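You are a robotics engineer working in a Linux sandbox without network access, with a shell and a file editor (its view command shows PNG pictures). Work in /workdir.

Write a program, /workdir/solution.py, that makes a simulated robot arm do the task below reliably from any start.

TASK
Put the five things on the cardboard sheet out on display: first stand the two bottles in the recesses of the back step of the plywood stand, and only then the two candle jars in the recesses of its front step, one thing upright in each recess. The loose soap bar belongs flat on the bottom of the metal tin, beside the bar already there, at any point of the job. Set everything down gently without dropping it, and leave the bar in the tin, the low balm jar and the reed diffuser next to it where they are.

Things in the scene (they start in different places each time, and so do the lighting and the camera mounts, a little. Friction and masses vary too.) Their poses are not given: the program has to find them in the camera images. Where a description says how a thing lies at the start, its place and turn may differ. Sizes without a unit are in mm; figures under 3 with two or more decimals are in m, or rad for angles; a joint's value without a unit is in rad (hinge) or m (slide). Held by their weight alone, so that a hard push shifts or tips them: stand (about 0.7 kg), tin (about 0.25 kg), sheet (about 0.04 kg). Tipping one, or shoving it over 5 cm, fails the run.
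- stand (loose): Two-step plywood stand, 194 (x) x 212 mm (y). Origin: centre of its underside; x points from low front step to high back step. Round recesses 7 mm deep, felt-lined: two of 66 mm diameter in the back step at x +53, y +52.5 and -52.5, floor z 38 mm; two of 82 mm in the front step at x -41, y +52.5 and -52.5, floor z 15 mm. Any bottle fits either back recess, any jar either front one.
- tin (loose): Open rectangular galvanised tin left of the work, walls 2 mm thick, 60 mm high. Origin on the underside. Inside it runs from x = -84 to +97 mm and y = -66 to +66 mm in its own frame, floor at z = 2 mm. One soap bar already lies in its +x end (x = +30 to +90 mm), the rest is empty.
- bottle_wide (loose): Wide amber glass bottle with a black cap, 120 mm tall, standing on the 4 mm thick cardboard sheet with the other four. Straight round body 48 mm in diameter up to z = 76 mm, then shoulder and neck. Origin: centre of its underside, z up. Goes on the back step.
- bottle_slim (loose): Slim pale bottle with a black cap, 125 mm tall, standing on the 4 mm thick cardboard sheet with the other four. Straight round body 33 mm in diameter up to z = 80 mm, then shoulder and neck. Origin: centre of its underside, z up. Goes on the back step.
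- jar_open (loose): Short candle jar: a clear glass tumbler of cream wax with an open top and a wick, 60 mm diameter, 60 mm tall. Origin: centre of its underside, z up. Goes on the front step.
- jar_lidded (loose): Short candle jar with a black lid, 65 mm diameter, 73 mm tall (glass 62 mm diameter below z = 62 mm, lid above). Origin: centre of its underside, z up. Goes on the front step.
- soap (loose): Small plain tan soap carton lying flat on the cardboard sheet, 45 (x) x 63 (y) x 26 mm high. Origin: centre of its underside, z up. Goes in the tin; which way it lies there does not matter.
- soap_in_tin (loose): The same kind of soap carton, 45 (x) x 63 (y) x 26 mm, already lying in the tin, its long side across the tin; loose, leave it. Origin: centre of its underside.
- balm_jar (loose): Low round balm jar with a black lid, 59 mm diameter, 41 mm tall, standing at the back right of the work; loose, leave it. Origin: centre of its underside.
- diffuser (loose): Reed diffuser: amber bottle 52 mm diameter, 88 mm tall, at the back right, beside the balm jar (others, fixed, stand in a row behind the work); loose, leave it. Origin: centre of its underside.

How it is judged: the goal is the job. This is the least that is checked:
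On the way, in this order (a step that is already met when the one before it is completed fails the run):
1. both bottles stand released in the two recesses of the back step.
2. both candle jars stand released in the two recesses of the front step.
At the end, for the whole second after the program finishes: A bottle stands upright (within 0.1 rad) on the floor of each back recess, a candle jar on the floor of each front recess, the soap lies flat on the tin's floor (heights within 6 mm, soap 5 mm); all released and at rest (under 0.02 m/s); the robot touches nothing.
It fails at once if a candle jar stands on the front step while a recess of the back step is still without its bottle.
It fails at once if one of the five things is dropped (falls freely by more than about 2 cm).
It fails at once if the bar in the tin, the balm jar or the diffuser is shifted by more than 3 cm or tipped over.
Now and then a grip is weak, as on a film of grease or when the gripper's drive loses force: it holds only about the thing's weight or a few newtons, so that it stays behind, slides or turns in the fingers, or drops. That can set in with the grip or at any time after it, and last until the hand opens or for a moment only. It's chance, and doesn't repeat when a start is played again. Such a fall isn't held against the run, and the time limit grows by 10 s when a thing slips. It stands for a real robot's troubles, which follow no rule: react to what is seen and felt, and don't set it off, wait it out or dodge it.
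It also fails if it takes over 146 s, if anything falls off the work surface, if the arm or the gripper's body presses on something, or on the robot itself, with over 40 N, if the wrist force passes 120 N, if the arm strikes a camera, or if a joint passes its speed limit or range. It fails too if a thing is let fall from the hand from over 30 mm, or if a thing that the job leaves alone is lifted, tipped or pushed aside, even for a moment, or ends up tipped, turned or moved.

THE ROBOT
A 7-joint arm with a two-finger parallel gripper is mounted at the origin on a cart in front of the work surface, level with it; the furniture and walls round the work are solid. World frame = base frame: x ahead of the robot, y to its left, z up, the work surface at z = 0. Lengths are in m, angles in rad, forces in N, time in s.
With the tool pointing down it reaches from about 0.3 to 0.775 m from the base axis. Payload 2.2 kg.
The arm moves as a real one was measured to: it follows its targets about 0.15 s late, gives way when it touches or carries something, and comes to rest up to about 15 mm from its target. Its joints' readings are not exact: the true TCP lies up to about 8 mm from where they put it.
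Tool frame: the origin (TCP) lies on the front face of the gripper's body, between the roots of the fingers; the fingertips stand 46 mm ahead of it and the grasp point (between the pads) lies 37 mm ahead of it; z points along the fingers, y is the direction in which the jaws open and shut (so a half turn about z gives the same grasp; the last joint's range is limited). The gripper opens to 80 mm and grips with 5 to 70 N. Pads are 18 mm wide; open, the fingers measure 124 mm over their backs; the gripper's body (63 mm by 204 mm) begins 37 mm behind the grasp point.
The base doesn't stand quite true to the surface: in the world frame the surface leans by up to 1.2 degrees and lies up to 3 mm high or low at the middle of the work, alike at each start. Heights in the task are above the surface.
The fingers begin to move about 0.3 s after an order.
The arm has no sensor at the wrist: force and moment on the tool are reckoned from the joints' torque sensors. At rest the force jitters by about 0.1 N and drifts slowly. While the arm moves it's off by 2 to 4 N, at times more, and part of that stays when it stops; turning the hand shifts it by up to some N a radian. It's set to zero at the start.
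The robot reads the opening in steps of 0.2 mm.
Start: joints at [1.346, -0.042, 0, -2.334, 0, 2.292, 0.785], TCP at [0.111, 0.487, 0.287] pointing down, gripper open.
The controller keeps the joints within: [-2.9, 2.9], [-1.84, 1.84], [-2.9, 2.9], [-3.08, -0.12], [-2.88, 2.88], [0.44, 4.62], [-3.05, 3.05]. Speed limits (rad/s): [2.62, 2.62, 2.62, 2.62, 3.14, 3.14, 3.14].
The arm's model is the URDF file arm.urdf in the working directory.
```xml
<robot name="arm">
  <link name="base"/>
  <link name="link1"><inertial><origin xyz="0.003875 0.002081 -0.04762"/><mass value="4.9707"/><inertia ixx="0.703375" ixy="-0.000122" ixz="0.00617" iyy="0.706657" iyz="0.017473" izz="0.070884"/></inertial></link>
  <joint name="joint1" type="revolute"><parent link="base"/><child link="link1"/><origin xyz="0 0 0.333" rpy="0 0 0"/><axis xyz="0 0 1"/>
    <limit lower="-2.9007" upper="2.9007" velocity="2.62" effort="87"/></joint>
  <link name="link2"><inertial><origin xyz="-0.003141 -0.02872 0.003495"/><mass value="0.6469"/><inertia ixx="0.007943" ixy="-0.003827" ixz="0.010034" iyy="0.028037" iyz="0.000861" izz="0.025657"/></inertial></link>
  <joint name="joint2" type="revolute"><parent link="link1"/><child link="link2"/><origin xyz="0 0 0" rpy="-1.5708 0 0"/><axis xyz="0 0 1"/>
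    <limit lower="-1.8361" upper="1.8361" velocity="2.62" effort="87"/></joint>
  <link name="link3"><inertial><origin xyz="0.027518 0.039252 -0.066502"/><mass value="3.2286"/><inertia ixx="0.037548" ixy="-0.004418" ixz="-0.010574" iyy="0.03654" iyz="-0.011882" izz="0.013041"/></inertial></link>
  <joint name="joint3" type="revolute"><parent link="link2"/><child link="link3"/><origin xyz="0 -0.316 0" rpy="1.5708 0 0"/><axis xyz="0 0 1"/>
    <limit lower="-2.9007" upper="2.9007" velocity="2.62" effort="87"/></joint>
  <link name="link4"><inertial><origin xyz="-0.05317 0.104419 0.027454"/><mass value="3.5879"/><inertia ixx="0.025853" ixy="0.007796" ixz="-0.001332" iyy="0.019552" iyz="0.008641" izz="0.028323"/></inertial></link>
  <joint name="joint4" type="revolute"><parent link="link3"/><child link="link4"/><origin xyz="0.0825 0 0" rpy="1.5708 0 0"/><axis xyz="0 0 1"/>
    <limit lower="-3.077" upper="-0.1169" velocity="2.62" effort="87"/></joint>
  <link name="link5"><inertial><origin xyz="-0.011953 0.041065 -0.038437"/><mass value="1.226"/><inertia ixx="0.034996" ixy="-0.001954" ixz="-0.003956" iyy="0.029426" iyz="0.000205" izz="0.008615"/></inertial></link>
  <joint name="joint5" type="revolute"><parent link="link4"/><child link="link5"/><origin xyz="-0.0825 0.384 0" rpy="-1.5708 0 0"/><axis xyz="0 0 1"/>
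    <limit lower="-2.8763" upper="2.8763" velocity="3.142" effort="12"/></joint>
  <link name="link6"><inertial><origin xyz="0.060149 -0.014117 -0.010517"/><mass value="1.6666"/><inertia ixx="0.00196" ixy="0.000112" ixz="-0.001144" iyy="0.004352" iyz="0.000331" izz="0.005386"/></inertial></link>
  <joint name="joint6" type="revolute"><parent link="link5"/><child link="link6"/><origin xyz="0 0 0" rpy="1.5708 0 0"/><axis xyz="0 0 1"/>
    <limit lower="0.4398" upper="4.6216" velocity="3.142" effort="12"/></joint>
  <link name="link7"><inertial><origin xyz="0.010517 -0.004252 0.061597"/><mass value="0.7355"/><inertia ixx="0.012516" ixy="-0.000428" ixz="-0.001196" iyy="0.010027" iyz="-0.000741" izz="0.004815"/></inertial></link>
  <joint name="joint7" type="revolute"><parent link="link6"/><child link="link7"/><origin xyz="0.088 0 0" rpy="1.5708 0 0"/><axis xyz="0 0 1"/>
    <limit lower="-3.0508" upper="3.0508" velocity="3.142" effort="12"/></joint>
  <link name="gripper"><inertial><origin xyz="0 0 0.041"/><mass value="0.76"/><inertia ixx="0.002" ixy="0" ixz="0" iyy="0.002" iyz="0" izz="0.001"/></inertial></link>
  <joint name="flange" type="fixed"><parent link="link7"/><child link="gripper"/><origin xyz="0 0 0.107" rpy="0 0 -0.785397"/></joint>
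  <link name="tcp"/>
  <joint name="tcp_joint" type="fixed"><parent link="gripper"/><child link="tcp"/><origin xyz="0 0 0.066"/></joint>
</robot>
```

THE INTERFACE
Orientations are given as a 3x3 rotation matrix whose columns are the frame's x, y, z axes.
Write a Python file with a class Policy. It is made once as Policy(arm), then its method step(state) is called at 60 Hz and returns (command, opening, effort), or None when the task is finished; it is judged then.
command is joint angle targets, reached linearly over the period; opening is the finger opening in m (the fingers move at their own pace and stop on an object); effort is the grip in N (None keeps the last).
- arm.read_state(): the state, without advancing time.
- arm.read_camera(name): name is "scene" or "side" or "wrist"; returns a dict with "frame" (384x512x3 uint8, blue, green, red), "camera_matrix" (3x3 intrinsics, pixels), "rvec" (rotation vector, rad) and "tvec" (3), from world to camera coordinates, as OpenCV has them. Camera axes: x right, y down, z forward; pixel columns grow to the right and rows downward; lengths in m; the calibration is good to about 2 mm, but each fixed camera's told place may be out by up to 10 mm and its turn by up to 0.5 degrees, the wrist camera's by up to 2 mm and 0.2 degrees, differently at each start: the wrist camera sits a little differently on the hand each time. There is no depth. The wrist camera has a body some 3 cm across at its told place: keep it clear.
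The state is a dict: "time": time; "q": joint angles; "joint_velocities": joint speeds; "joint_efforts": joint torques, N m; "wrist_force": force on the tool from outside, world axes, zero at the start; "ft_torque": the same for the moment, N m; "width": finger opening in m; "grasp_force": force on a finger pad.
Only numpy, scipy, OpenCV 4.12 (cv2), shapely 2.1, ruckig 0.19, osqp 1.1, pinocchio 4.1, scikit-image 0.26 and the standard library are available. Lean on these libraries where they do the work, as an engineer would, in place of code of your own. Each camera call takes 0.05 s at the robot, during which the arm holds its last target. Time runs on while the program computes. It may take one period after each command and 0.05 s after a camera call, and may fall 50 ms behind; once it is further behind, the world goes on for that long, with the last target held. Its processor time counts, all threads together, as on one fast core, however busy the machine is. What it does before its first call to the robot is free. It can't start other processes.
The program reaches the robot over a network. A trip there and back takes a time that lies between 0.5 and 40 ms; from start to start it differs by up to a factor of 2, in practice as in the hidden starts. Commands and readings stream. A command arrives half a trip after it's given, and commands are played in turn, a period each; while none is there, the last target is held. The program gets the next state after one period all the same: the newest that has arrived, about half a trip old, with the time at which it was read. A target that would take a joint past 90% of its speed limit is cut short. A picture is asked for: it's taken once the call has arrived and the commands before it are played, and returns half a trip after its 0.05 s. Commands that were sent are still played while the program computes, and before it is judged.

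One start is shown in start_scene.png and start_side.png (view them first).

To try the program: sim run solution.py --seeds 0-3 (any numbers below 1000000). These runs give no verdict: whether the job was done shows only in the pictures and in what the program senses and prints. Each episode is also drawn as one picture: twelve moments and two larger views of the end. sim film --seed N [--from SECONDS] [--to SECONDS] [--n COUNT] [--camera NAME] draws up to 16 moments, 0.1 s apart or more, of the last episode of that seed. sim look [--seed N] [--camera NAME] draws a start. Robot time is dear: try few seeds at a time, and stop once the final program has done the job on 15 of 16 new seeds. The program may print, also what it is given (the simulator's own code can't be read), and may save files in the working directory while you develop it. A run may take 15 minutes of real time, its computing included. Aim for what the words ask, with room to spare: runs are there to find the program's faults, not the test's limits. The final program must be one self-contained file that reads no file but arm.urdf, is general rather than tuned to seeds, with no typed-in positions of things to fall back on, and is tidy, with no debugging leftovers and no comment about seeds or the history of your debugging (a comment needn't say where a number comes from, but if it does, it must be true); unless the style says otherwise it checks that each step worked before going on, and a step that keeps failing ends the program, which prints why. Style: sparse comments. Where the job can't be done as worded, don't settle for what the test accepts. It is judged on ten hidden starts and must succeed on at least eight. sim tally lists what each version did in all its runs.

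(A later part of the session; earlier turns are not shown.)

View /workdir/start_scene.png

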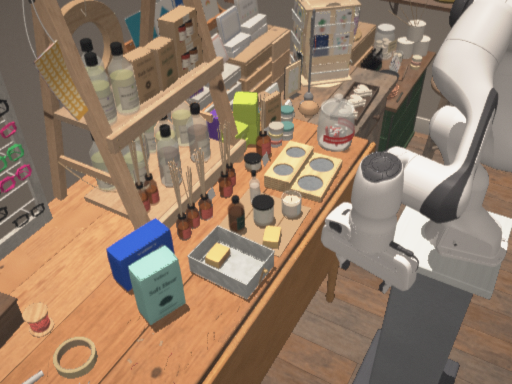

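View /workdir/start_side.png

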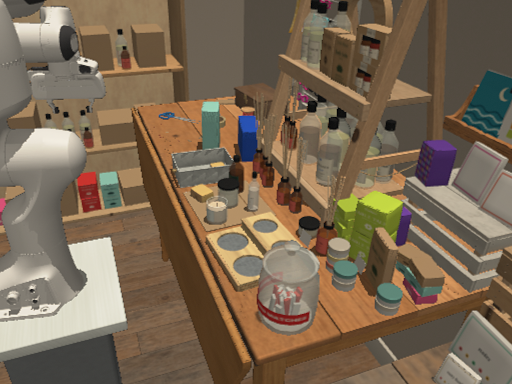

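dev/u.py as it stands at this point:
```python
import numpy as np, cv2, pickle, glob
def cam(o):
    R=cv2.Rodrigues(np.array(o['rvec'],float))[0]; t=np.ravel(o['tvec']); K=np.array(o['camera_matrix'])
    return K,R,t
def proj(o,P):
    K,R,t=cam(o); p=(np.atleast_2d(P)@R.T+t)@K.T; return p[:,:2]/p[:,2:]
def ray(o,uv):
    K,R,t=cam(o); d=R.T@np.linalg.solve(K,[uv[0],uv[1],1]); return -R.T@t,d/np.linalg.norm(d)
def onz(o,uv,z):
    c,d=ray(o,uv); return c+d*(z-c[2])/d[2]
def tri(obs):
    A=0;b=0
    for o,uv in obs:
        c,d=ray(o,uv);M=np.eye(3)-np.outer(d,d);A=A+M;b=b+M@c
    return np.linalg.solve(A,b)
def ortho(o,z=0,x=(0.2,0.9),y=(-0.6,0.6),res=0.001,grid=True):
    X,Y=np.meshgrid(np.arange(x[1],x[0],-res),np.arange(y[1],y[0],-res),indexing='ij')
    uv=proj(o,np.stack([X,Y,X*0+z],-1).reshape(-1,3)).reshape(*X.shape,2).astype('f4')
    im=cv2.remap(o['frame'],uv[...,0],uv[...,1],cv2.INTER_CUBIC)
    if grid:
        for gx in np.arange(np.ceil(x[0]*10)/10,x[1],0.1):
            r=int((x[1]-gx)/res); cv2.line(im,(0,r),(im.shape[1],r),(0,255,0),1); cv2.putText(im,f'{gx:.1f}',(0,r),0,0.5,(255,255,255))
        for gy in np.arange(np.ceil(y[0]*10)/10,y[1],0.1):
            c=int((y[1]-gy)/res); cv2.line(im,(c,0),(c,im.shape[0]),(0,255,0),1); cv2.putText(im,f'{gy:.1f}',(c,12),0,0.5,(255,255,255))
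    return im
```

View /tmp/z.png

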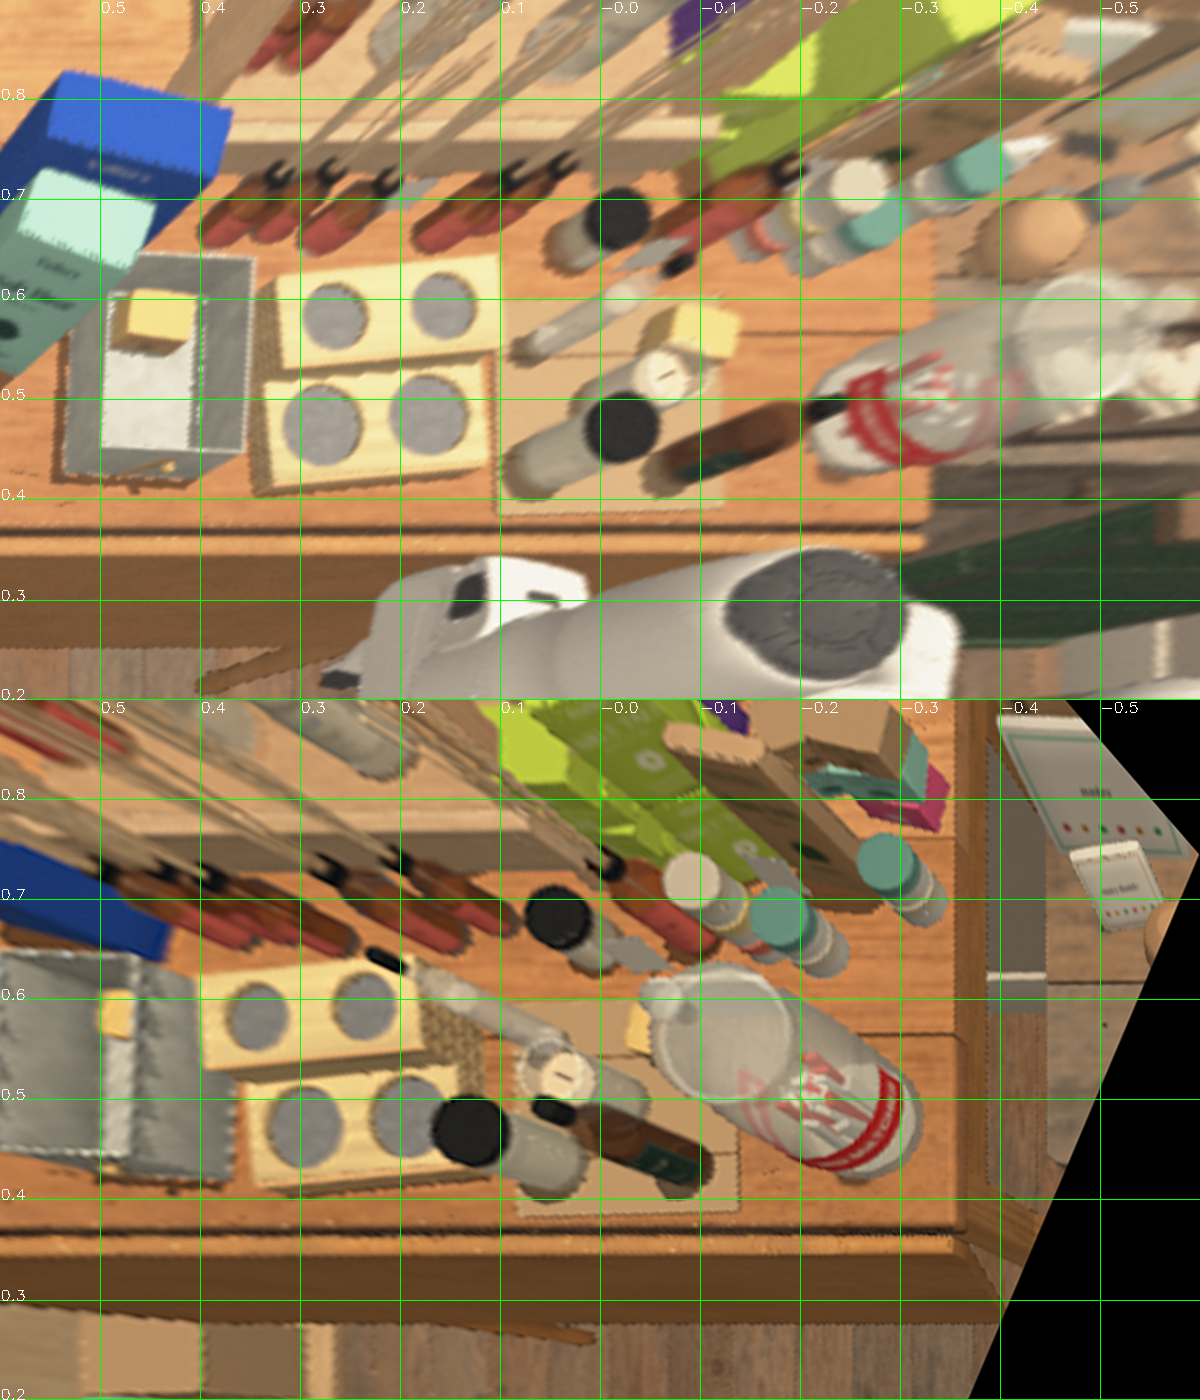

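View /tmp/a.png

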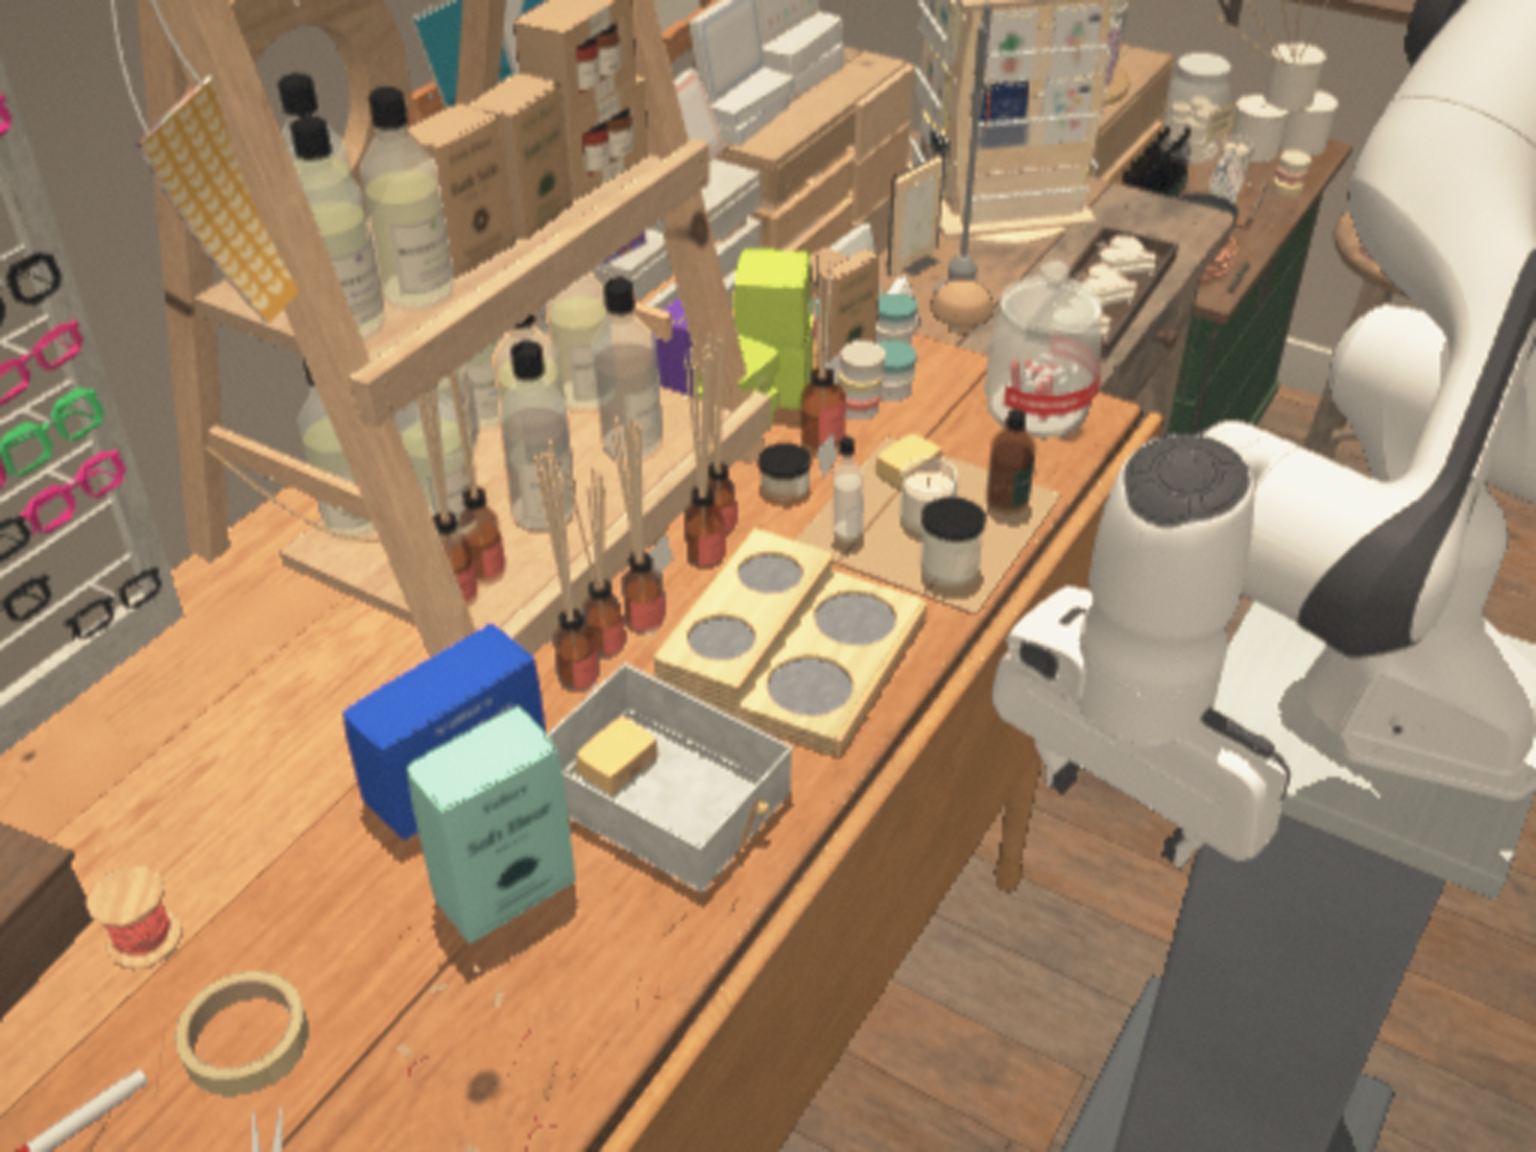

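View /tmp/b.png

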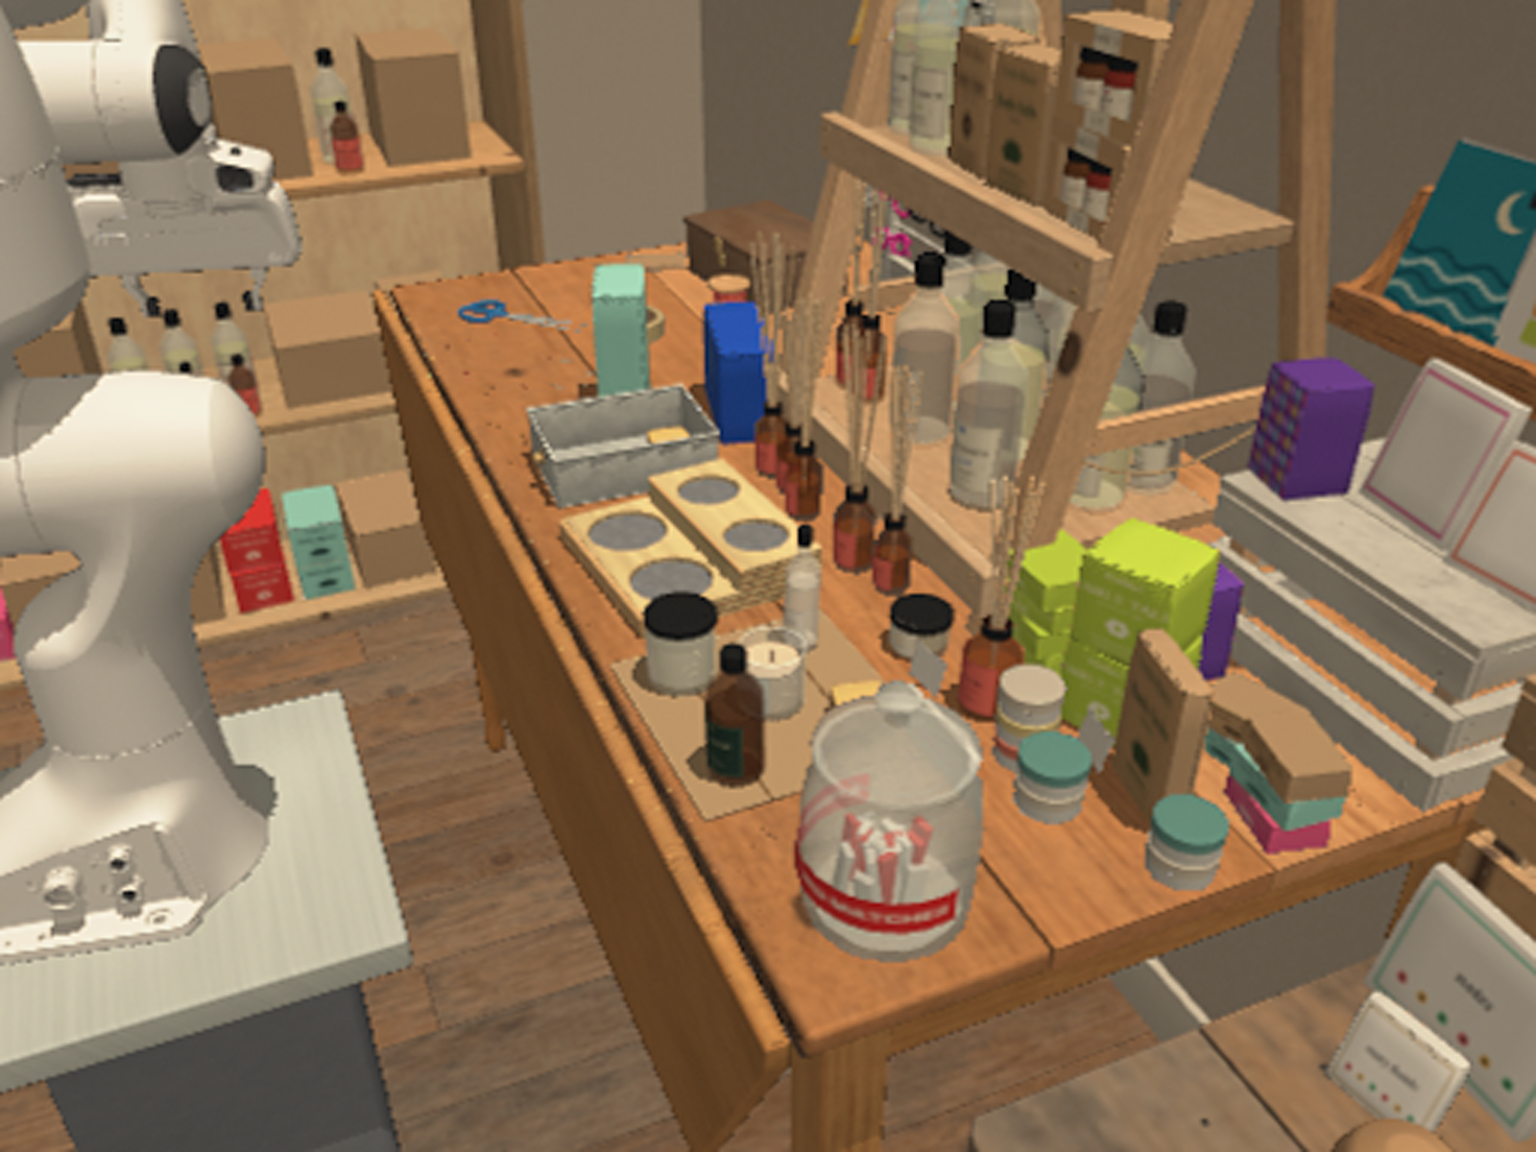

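```bash
cd /workdir; python3 -c "
import sys; sys.path.insert(0,'dev')
from u import *
fs=sorted(glob.glob('data/c0*'))
d=pickle.load(open(fs[0],'rb'))
for n,a,b in [('match knob',(1055,268),(900,695)),('reedtop',(548,458),(768,238)),('reed2',(705,345),(903,372)),('railL',(360,378),(826,117)),('railR',(700,143),(1108,262)),('diffcap',(822,375),(998,625)),('widecap',(1016,415),(733,652)),('teal',(487,757),(620,282)),('blue',(440,688),(732,312)),('green',(773,268),(1150,553)),('stack',(862,355),(1031,685)),('handle',(762,808),(538,457))]:
  print(n,tri([(d['scene'],(np.array(a)-1)/3),(d['side'],(np.array(b)-1)/3)]).round(3))
"
cat > dev/cap1.py <<'E'
import numpy as np, pickle, time, os, cv2
import pinocchio as pin
DT=1/60
def rot(yaw):
    c,s=np.cos(yaw),np.sin(yaw); return np.array([[c,s,0],[s,-c,0],[0,0,-1.]])
class Policy:
    def __init__(s, arm):
        s.arm=arm
        s.m=pin.buildModelFromUrdf('arm.urdf'); s.d=s.m.createData(); s.f=s.m.getFrameId('tcp')
        s.g=s.run(); s.log=[]; s.shots=[]; s.op=0.08
    def fk(s,q):
        pin.framesForwardKinematics(s.m,s.d,np.array(q)); return s.d.oMf[s.f].copy()
    def ik(s,p,R,q):
        q=q.copy()
        for i in range(30):
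            T=s.fk(q); e=np.r_[p-T.translation,pin.log3(R@T.rotation.T)]
            if np.abs(e).max()<1e-6: break
            J=pin.computeFrameJacobian(s.m,s.d,q,s.f,pin.LOCAL_WORLD_ALIGNED)
            q+=np.linalg.solve(np.vstack([J,np.eye(7)[2]]),np.r_[e,-q[2]])
        return q
    def go(s,p,yaw,T):
        p0,y0=s.p,s.yaw; p=np.array(p); n=int(T/DT)
        for i in range(1,n+1):
            u=i/n;u=u**3*(10-15*u+6*u*u)
            s.p=p0+(p-p0)*u;s.yaw=y0+(yaw-y0)*u
            s.q=s.ik(s.p,rot(s.yaw),s.q); yield
    def wait(s,T):
        for i in range(int(T/DT)): yield
    def shot(s,names=('wrist',)):
        for c in names:
            o=s.arm.read_camera(c); o['name']=c; o['st']=s.arm.read_state(); s.shots.append(o)
        T=s.fk(s.st['q']); print(round(s.st['time'],2),((T.translation-s.p)*1000).round(1),(pin.log3(T.rotation@rot(s.yaw).T)*1000).round(1),s.st['wrist_force'].round(1))
    def run(s):
        s.q=np.array(s.st['q']); T=s.fk(s.q); s.p=T.translation.copy(); s.yaw=np.arctan2(T.rotation[1,0],T.rotation[0,0])
        s.shot(('scene','side'))
        for p,T in [((.45,.42,.32),2.2),((.45,.2,.32),1.2),((.45,0,.32),1.2),((.5,0,.22),1.),((.5,.22,.22),1.2),((.5,.44,.22),1.2)]:
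            yield from s.go(p,np.pi,T); yield from s.wait(.6); s.shot()
        s.op=0.0; yield from s.wait(1.5); s.shot()
        s.op=0.04; yield from s.wait(1.); s.shot()
        for k in range(1):
            yield from s.go(s.p+[0,0,-.02],np.pi,2); yield from s.wait(.3)
            yield from s.go(s.p+[0,-.02,0],np.pi,2); yield from s.wait(.3)
            yield from s.go(s.p+[-.02,0,0],np.pi,2); yield from s.wait(.3)
        pickle.dump((s.shots,s.log),open(f'data/c1_{time.time():.3f}.pkl','wb'))
    def step(s, st):
        s.st=st
        try: next(s.g)
        except StopIteration: return None
        s.log.append((st,s.q.copy(),s.op))
        return s.q,s.op,20
E
sim run dev/cap1.py --seeds 0-1
```

```text
match knob [ 0.482 -0.261  0.185]
reedtop [0.672 0.387 0.259]
reed2 [0.69  0.118 0.22 ]
railL [0.781 0.477 0.351]
railR [ 0.786 -0.023  0.354]
diffcap [ 0.676 -0.09   0.075]
widecap [ 0.438 -0.082  0.111]
teal [0.577 0.608 0.146]
blue [0.691 0.542 0.112]
green [ 0.774 -0.146  0.155]
stack [ 0.664 -0.162  0.067]
handle [0.422 0.449 0.022]
seed 0: ran (23.12 s)
  peaks (forces smoothed over 0.04 s; joint_speed as a share of its limit): {'wrist_N': 1.82, 'joint_speed': 0.64}
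  printed:
    0.0 [0. 0. 0.] [-2.3  0.5 -0. ] [0. 0. 0.]
    2.95 [-2.2 -0.5 -3. ] [  9.5 -14.2 -18. ] [-8.7 -7.2 -0.9]
    4.83 [ 0.1  1.5 -2.4] [-12.   28.7 -15.3] [-8.6 -7.3 -0. ]
    6.71 [ 1.   1.3 -2.7] [  2.2  34.3 -14.8] [-8.3 -6.5  0.1]
    8.39 [-3.1  1.2 -3.5] [ -1.2  20.1 -15.2] [-9.  -6.5  0.3]
    10.27 [-1.7 -1.1 -3. ] [  8.3 -13.1  17.9] [-9.3 -7.9  0.9]
    12.15 [-1.5 -0.8 -3.1] [14.4 -8.1 19.2] [-8.  -7.2 -0.8]
    13.73 [-1.5 -0.8 -3.1] [14.4 -8.  19.2] [-8.2 -6.9 -0.8]
    14.81 [-1.5 -0.8 -3.1] [14.4 -8.1 19.2] [-8.3 -6.9 -0.7]
seed 1: ran (22.99 s)
  peaks (forces smoothed over 0.04 s; joint_speed as a share of its limit): {'wrist_N': 1.82, 'joint_speed': 0.64}
  printed:
    0.0 [0. 0. 0.] [-2.3  0.5 -0. ] [0. 0. 0.]
    2.92 [-2.2 -0.5 -3. ] [  9.5 -14.2 -17.9] [-0.5  8.7 -0.8]
    4.8 [ 0.1  1.5 -2.3] [-11.9  28.6 -15.3] [ 0.6  7.5 -1. ]
    6.67 [ 1.   1.3 -2.7] [  2.2  34.3 -14.8] [-0.2  8.3 -0.4]
    8.33 [-3.2  1.1 -3.5] [ -1.2  20.1 -15.2] [1.  7.1 0.7]
    10.2 [-1.7 -1.  -3. ] [  8.2 -13.   18. ] [-0.7  7.9 -0.2]
    12.07 [-1.5 -0.8 -3.1] [14.5 -8.1 19.3] [ 0.1  7.2 -0.9]
    13.64 [-1.5 -0.8 -3.1] [14.4 -8.1 19.3] [-0.1  7.3 -0.2]
    14.71 [-1.5 -0.8 -3.1] [14.4 -8.  19.2] [-0.1  7.5 -0.4]
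seed 0 drawn, picture: /workdir/pics/film_4_0.png
seed 1 drawn, picture: /workdir/pics/film_4_1.png
2 run
```

```bash
cd /workdir; python3 -c "
import sys; sys.path.insert(0,'dev')
from u import *
np.set_printoptions(linewidth=200,suppress=True)
fs=sorted(glob.glob('data/c1*'))
for k,f in enumerate(fs):
  sh,log=pickle.load(open(f,'rb'))
  ims=[o['frame'] for o in sh[2:]]
  cv2.imwrite(f'/tmp/s{k}.png',np.vstack([np.hstack(ims[:3]),np.hstack(ims[3:6]),np.hstack(ims[6:8]+[sh[0]['frame']])]))
cv2.imwrite('/tmp/a.png',cv2.resize(ims[3],None,fx=3,fy=3,interpolation=cv2.INTER_CUBIC))
for st,q,op in log[::10]: print(round(st['time'],2),((st['q']-q)*1000).round(1),st['wrist_force'].round(1),op,round(st['width'],4),round(st['grasp_force'],1))
"
```

View /tmp/s0.png

View /tmp/a.png

```text
0.0 [-0.1  0.8  0.1  1.6  0.  -3.1  0. ] [0. 0. 0.] 0.08 0.0805 0.0
0.32 [ 3.4  1.1  0.1  1.2  0.  -2.6 12.6] [-0.2 -0.3  0.1] 0.08 0.0805 0.0
0.48 [21.5  2.1  0.1 -0.9  0.  -0.1 77.6] [-0.3 -0.6 -0.2] 0.08 0.0804 0.0
0.65 [ 51.1   1.3  -0.   -7.5   0.    5.7 183.4] [-1.6  0.6  0.5] 0.08 0.08 0.0
0.82 [ 75.4  -4.4  -3.4 -22.7   0.   15.6 285.7] [-2.4  1.3  0.1] 0.08 0.08 0.0
0.98 [ 94.9 -19.7  -7.4 -45.5   0.   30.2 374.7] [-2.5  1.1 -0.7] 0.08 0.08 0.0
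1.15 [106.  -44.7 -10.4 -76.2   0.   49.8 436.6] [-4.3 -0.1 -0.5] 0.08 0.08 0.0
1.32 [ 105.6  -66.7  -12.4 -106.7    0.    69.8  460.3] [-6.   0.7 -1.2] 0.08 0.08 0.0
1.48 [  95.3  -80.5  -13.4 -126.2    0.    79.   443.7] [-7.3 -1.6 -1. ] 0.08 0.08 0.0
1.65 [  78.6  -84.   -13.5 -132.1    0.    81.7  390.9] [-6.8 -1.6 -1.8] 0.08 0.08 0.0
1.82 [  59.4  -76.   -13.5 -122.2    0.    78.1  310.6] [-7.8 -4.  -0.7] 0.08 0.08 0.0
1.98 [ 40.8 -58.1 -13.5 -97.6   0.   68.2 215.5] [-8.1 -4.9 -1. ] 0.08 0.08 0.0
2.15 [ 25.4 -35.7 -13.5 -65.4  -0.   54.2 122.4] [-9.  -5.4 -0.9] 0.08 0.08 0.0
2.32 [ 15.8 -17.1 -13.5 -37.8   0.   41.3  52.8] [-9.  -6.4 -0.3] 0.08 0.08 0.0
2.48 [ 14.3  -9.8 -13.3 -26.7   0.   34.8  26. ] [-9.3 -7.  -1.2] 0.08 0.08 0.0
2.65 [ 14.3  -9.5 -12.7 -25.7   0.   33.2  21.2] [-8.6 -7.1 -0.9] 0.08 0.08 0.0
2.82 [ 14.4  -9.5 -12.7 -25.7  -0.   33.1  20.1] [-8.8 -7.2 -1. ] 0.08 0.08 0.0
3.07 [ 14.5  -9.2 -12.7 -25.2  -0.   32.9  20.1] [-8.6 -7.2 -1. ] 0.08 0.08 0.0
3.23 [ 26.    9.8 -12.7   1.5  -0.   25.   31.5] [-8.6 -7.2 -0.9] 0.08 0.08 0.0
3.4 [ 59.6  70.8 -12.7  85.8   0.   -3.   65. ] [-10.5  -5.2   0.2] 0.08 0.08 0.0
3.57 [ 92.8 143.1 -12.7 173.3   0.  -33.7 100.1] [-9.2 -4.8 -0.3] 0.08 0.08 0.0
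3.73 [107.2 162.4 -13.7 192.3   0.  -55.9 116.8] [-8.2 -4.5 -1.2] 0.08 0.08 0.0
3.9 [ 94.2 126.9 -15.4 151.6   0.  -67.6 104.5] [-8.6 -6.4 -0.2] 0.08 0.08 0.0
4.07 [ 55.5  72.  -15.6  87.7  -0.  -60.4  65.2] [-9.  -7.   0.2] 0.08 0.08 0.0
4.23 [ 19.   30.  -15.7  37.2   0.  -45.3  26. ] [-8.  -8.1  0.1] 0.08 0.08 0.0
4.4 [ 13.4  17.4 -14.3  21.3   0.  -36.6  17.9] [-9.2 -6.9 -1.4] 0.08 0.08 0.0
4.57 [ 13.4  17.4 -10.9  20.6   0.  -34.5  17.9] [-8.5 -7.1  0. ] 0.08 0.08 0.0
4.73 [ 13.5  17.4 -10.9  20.6  -0.  -34.2  17.9] [-8.6 -7.1  0. ] 0.08 0.08 0.0
4.97 [ 14.6  18.1 -10.9  21.4   0.  -34.3  19. ] [-8.8 -7.3 -0.3] 0.08 0.08 0.0
5.14 [ 37.4  32.2 -10.9  37.2   0.  -36.1  42.1] [-8.8 -7.1 -0.3] 0.08 0.08 0.0
5.31 [ 86.7  64.3 -10.9  69.5   0.  -39.7  92.9] [-7.9 -4.4 -0.9] 0.08 0.08 0.0
5.47 [125.2  84.  -11.2  86.3  -0.  -42.4 134.3] [-8.6 -4.5 -0.3] 0.08 0.08 0.0
5.64 [133.3  71.8 -14.8  73.    0.  -43.5 143. ] [-8.8 -5.8 -0.3] 0.08 0.08 0.0
5.81 [104.5  43.5 -17.5  45.8   0.  -43.  113.7] [-9.1 -5.5 -0.5] 0.08 0.08 0.0
5.97 [ 53.5  24.6 -17.6  27.3   0.  -39.2  61.8] [-8.9 -6.8  0.9] 0.08 0.08 0.0
6.14 [ 17.6  20.8 -17.6  22.3   0.  -36.2  22.6] [-8.4 -7.  -0.3] 0.08 0.08 0.0
6.31 [ 14.6  20.9 -15.1  22.   -0.  -35.5  17.7] [-8.4 -5.9 -0.1] 0.08 0.08 0.0
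6.47 [ 14.6  20.8 -12.   21.9   0.  -35.4  17.8] [-8.2 -6.4  0.3] 0.08 0.08 0.0
6.64 [ 14.6  20.8 -12.1  21.9  -0.  -35.4  17.7] [-8.3 -6.6  0.4] 0.08 0.08 0.0
6.89 [ 14.6  16.9 -12.   21.7  -0.  -39.   17.7] [-8.4 -6.4  0.2] 0.08 0.08 0.0
7.06 [ 14.6 -21.4 -12.   17.1   0.  -71.6  17.7] [-8.7 -6.4  0.4] 0.08 0.08 0.0
7.22 [  14.6  -95.3  -12.    -6.4   -0.  -113.3   17.8] [-8.9 -6.6  1.2] 0.08 0.08 0.0
7.39 [  14.6 -136.6  -12.1  -36.     0.  -117.4   17.7] [-8.8 -6.7  1.2] 0.08 0.08 0.0
7.56 [  14.6 -112.2  -12.   -53.     0.   -74.8   17.8] [-9.2 -6.1  0.7] 0.08 0.08 0.0
7.72 [ 14.6 -44.9 -12.  -32.    0.  -31.8  17.7] [-8.6 -6.3 -1.4] 0.08 0.08 0.0
7.89 [ 14.6   0.5 -12.   -6.6   0.  -15.9  17.7] [-8.4 -6.7 -0. ] 0.08 0.08 0.0
8.06 [ 14.6   4.5 -12.   -0.2   0.  -15.9  17.7] [-8.4 -6.5  0.3] 0.08 0.08 0.0
8.22 [ 14.6   4.5 -12.    0.3  -0.  -15.9  17.7] [-8.7 -6.4  0.3] 0.08 0.08 0.0
8.39 [ 14.6   4.5 -12.    0.3  -0.  -15.9  17.7] [-9.  -6.5  0.3] 0.08 0.08 0.0
8.63 [  2.3   4.4 -12.    0.2   0.  -15.9   5.4] [-8.9 -6.5  0.3] 0.08 0.08 0.0
8.8 [-52.1   1.7  -7.1  -3.5   0.  -14.9 -49.1] [-8.4 -7.9 -0.2] 0.08 0.08 0.0
8.97 [-116.6  -12.2    5.   -21.6    0.    -9.8 -125.6] [ -8.7 -10.4  -0.2] 0.08 0.08 0.0
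9.13 [-134.6  -41.3   14.6  -55.4   -0.     1.8 -145. ] [-8.9 -7.9 -0.2] 0.08 0.08 0.0
9.3 [-109.4  -61.3   18.4  -80.    -0.    17.1 -120.3] [-8.9 -7.2 -0.3] 0.08 0.08 0.0
9.47 [-64.1 -51.   18.5 -71.    0.   28.2 -74.7] [-7.7 -7.3 -1. ] 0.08 0.08 0.0
9.63 [-23.4 -21.8  18.5 -38.5   0.   31.  -31.8] [-9.4 -6.4 -0.4] 0.08 0.08 0.0
9.8 [-13.3  -4.7  17.7 -20.4   0.   31.  -19. ] [-8.7 -7.7 -0. ] 0.08 0.08 0.0
9.97 [-13.4  -3.3  12.7 -18.8  -0.   30.8 -19. ] [-9.3 -8.2  1. ] 0.08 0.08 0.0
10.13 [-13.3  -3.3  12.5 -18.7   0.   30.6 -19. ] [-9.3 -7.7  0.9] 0.08 0.08 0.0
10.38 [-13.6  -3.5  12.6 -18.9   0.   30.7 -19.2] [-9.4 -8.   0.9] 0.08 0.08 0.0
10.55 [-29.4 -13.3  12.6 -33.1   0.   35.1 -35.1] [-9.3 -7.9  0.8] 0.08 0.08 0.0
10.72 [-71.4 -47.3  12.6 -80.    0.   49.9 -79. ] [-9.  -9.3  1.2] 0.08 0.08 0.0
10.88 [-100.8  -93.3   12.8 -143.3    0.    72.7 -110.8] [-8.3 -8.7  0. ] 0.08 0.08 0.0
11.05 [ -97.9 -125.2   14.6 -192.     0.    95.3 -109.5] [-8.6 -8.2 -0.4] 0.08 0.08 0.0
11.22 [ -71.8 -123.    15.4 -194.5   -0.   102.7  -84.2] [-9.8 -7.6 -1.2] 0.08 0.08 0.0
11.38 [ -38.1  -82.2   15.3 -137.7    0.    84.7  -50.3] [-9.2 -5.6  0.3] 0.08 0.08 0.0
11.55 [-13.8 -29.4  15.3 -59.8   0.   53.9 -24.3] [-8.9 -5.9 -0.5] 0.08 0.08 0.0
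11.72 [-10.6  -7.   14.  -26.5  -0.   37.5 -19.7] [-8.1 -7.2 -0.2] 0.08 0.08 0.0
11.88 [-10.6  -5.8  11.7 -22.7   0.   32.9 -19.7] [-8.3 -7.2 -0.6] 0.08 0.08 0.0
12.05 [-10.6  -5.8  11.6 -22.4   0.   32.1 -19.7] [-8.2 -7.3 -0.9] 0.08 0.08 0.0
12.3 [-10.6  -5.8  11.7 -22.4   0.   32.1 -19.7] [-8.4 -7.  -0.9] 0.0 0.08 0.0
12.47 [-10.6  -5.9  11.7 -22.4   0.1  32.1 -19.7] [-8.4 -6.9 -0.8] 0.0 0.08 0.0
12.63 [-10.6  -5.9  11.6 -22.4   0.   32.1 -19.7] [-8.3 -6.8 -0.8] 0.0 0.076 0.0
12.8 [-10.6  -5.8  11.6 -22.4   0.   32.  -19.7] [-8.  -6.6 -0.9] 0.0 0.0601 0.0
12.97 [-10.6  -5.8  11.7 -22.4  -0.   32.1 -19.7] [-8.1 -6.9 -0.7] 0.0 0.0435 0.0
13.13 [-10.6  -5.8  11.6 -22.4   0.   32.1 -19.7] [-8.  -6.9 -0.7] 0.0 0.0269 0.0
13.3 [-10.6  -5.9  11.6 -22.4   0.   32.1 -19.7] [-8.1 -7.  -0.9] 0.0 0.0101 0.0
13.47 [-10.6  -5.9  11.6 -22.4   0.   32.1 -19.7] [-8.3 -6.9 -0.8] 0.0 0.0005 0.0
13.63 [-10.6  -5.9  11.6 -22.4  -0.   32.1 -19.7] [-8.3 -6.9 -0.8] 0.0 0.0005 0.0
13.88 [-10.6  -5.8  11.7 -22.4   0.   32.1 -19.7] [-8.3 -6.9 -0.7] 0.04 0.0005 0.0
14.04 [-10.6  -5.8  11.6 -22.4   0.   32.1 -19.7] [-8.3 -6.8 -0.8] 0.04 0.0005 0.0
14.21 [-10.6  -5.8  11.7 -22.4  -0.   32.  -19.7] [-8.3 -6.9 -0.7] 0.04 0.0046 0.0
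14.38 [-10.6  -5.8  11.7 -22.4   0.   32.1 -19.7] [-8.3 -6.9 -0.7] 0.04 0.0204 0.0
14.54 [-10.6  -5.9  11.7 -22.4   0.   32.  -19.7] [-8.4 -6.9 -0.7] 0.04 0.0367 0.0
14.71 [-10.6  -5.8  11.6 -22.4   0.   32.1 -19.7] [-8.4 -6.9 -0.8] 0.04 0.0399 0.0
14.96 [-10.6  -5.8  11.7 -22.4   0.   32.  -19.7] [-8.4 -6.9 -0.8] 0.04 0.0399 0.0
15.12 [-10.6  -6.3  11.7 -22.3  -0.   31.4 -19.7] [-8.4 -6.9 -0.7] 0.04 0.0399 0.0
15.29 [-10.6  -7.7  11.6 -21.8   0.   29.5 -19.7] [-8.3 -7.  -0.7] 0.04 0.0399 0.0
15.46 [-10.6 -10.1  11.6 -21.   -0.   25.9 -19.7] [-8.6 -7.  -0.6] 0.04 0.0399 0.0
15.62 [-10.6 -11.7  11.6 -19.9  -0.   21.3 -19.7] [-7.7 -7.1 -0.4] 0.04 0.0399 0.0
15.79 [-10.6 -12.2  11.7 -18.6   0.   15.7 -19.7] [-8.1 -6.2 -0.5] 0.04 0.0399 0.0
15.96 [-10.6 -12.5  11.6 -17.3   0.    9.8 -19.7] [-8.7 -5.8  0.4] 0.04 0.0399 0.0
16.12 [-10.6 -12.5  11.7 -16.2  -0.    4.3 -19.7] [-9.2 -6.1  0.4] 0.04 0.0399 0.0
16.29 [-10.6 -11.9  11.7 -15.3  -0.   -0.3 -19.7] [-9.1 -6.7  0.9] 0.04 0.0399 0.0
16.46 [-10.6 -10.9  11.6 -14.6  -0.   -3.6 -19.7] [-8.6 -6.8  0.5] 0.04 0.0399 0.0
16.62 [-10.6  -9.7  11.6 -14.4  -0.   -5.4 -19.7] [-8.7 -6.3  0.2] 0.04 0.0399 0.0
16.79 [-10.6  -8.8  11.6 -14.3   0.   -6.  -19.7] [-8.7 -6.4 -0.5] 0.04 0.0399 0.0
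16.96 [-10.6  -8.4  11.6 -14.3  -0.   -6.  -19.7] [-8.5 -6.8 -0.1] 0.04 0.0399 0.0
17.12 [-10.6  -8.3  11.7 -14.3   0.   -6.  -19.7] [-8.4 -6.8  0. ] 0.04 0.0399 0.0
17.29 [-10.6  -8.3  11.6 -14.2   0.   -6.1 -19.7] [-8.4 -6.8 -0. ] 0.04 0.0399 0.0
17.46 [-10.1  -7.5  11.7 -12.8   0.   -6.6 -19.2] [-8.5 -6.9 -0. ] 0.04 0.0399 0.0
17.62 [ -8.8  -5.4  11.6  -9.4   0.   -8.  -18. ] [-8.5 -7.  -0.2] 0.04 0.0399 0.0
17.79 [ -6.6  -1.9  11.1  -3.5  -0.  -10.4 -15.8] [-8.9 -6.3  0.1] 0.04 0.0399 0.0
17.96 [ -3.8   2.8   9.1   4.4  -0.  -13.6 -12.8] [-8.6 -6.5  0.2] 0.04 0.0399 0.0
18.12 [ -0.3   8.3   6.5  13.5   0.  -17.2  -9.4] [-8.2 -6.   0.3] 0.04 0.0399 0.0
18.29 [  3.2  13.9   3.4  22.4   0.  -21.   -5.8] [-8.4 -6.7 -0.2] 0.04 0.0399 0.0
18.46 [  5.3  19.    1.6  28.1   0.  -24.4  -2.5] [-8.5 -7.2  0.9] 0.04 0.0399 0.0
18.62 [  4.8  23.1   1.3  32.2  -0.  -27.1   0.2] [-9.2 -6.  -0.1] 0.04 0.0399 0.0
18.79 [  3.9  25.9   1.3  34.8  -0.  -29.    2.1] [-9.2 -5.9 -0.2] 0.04 0.0399 0.0
18.96 [  3.1  27.3   1.3  35.7   0.  -30.    3. ] [-8.  -7.2 -0.1] 0.04 0.0399 0.0
19.12 [  2.4  26.9   1.3  34.7   0.  -30.2   3.3] [-8.  -6.8  0. ] 0.04 0.0399 0.0
19.29 [  2.2  25.8   1.3  33.5  -0.  -30.2   3.3] [-8.3 -6.3 -0.3] 0.04 0.0399 0.0
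19.46 [  2.2  25.4   1.3  33.1   0.  -30.2   3.3] [-8.4 -6.5 -0.4] 0.04 0.0399 0.0
19.62 [  2.1  25.6   1.3  33.3  -0.  -30.3   3.2] [-8.1 -6.3 -0.4] 0.04 0.0399 0.0
19.79 [  1.6  26.7   1.3  35.1   0.  -31.    2.7] [-8.3 -6.3 -0.2] 0.04 0.0399 0.0
19.96 [  0.3  29.    1.4  38.7  -0.  -32.8   1.4] [-8.3 -6.2 -0.1] 0.04 0.0399 0.0
20.12 [ -1.7  31.5   1.3  42.9   0.  -35.6  -0.6] [-8.2 -5.6  0.3] 0.04 0.0399 0.0
20.29 [ -4.4  33.6   1.3  46.7  -0.  -39.2  -3.3] [-8.3 -6.4 -0.4] 0.04 0.0399 0.0
20.46 [ -6.2  34.8   1.4  49.    0.  -41.3  -6.4] [-7.5 -7.  -0.5] 0.04 0.0399 0.0
20.62 [ -5.9  35.2   1.4  49.4  -0.  -41.7  -9.5] [-7.1 -6.6 -0.5] 0.04 0.0399 0.0
20.79 [ -5.5  34.3   1.4  48.    0.  -41.2 -12.4] [-7.8 -6.4  0.5] 0.04 0.0399 0.0
20.96 [ -5.1  32.6   1.4  45.2  -0.  -40.1 -14.6] [-8.  -6.7 -0. ] 0.04 0.0399 0.0
21.12 [ -4.4  30.2   1.3  41.5   0.  -38.6 -16. ] [-8.4 -6.8  0. ] 0.04 0.0399 0.0
21.29 [ -3.6  27.8   1.4  37.5   0.  -37.  -16.8] [-8.4 -6.2  0.4] 0.04 0.0399 0.0
21.46 [ -3.1  25.9   1.4  34.5   0.  -35.6 -16.9] [-8.4 -5.8  0.4] 0.04 0.0399 0.0
21.62 [ -3.1  25.1   1.4  33.3   0.  -35.  -16.9] [-8.1 -6.   0. ] 0.04 0.0399 0.0
```

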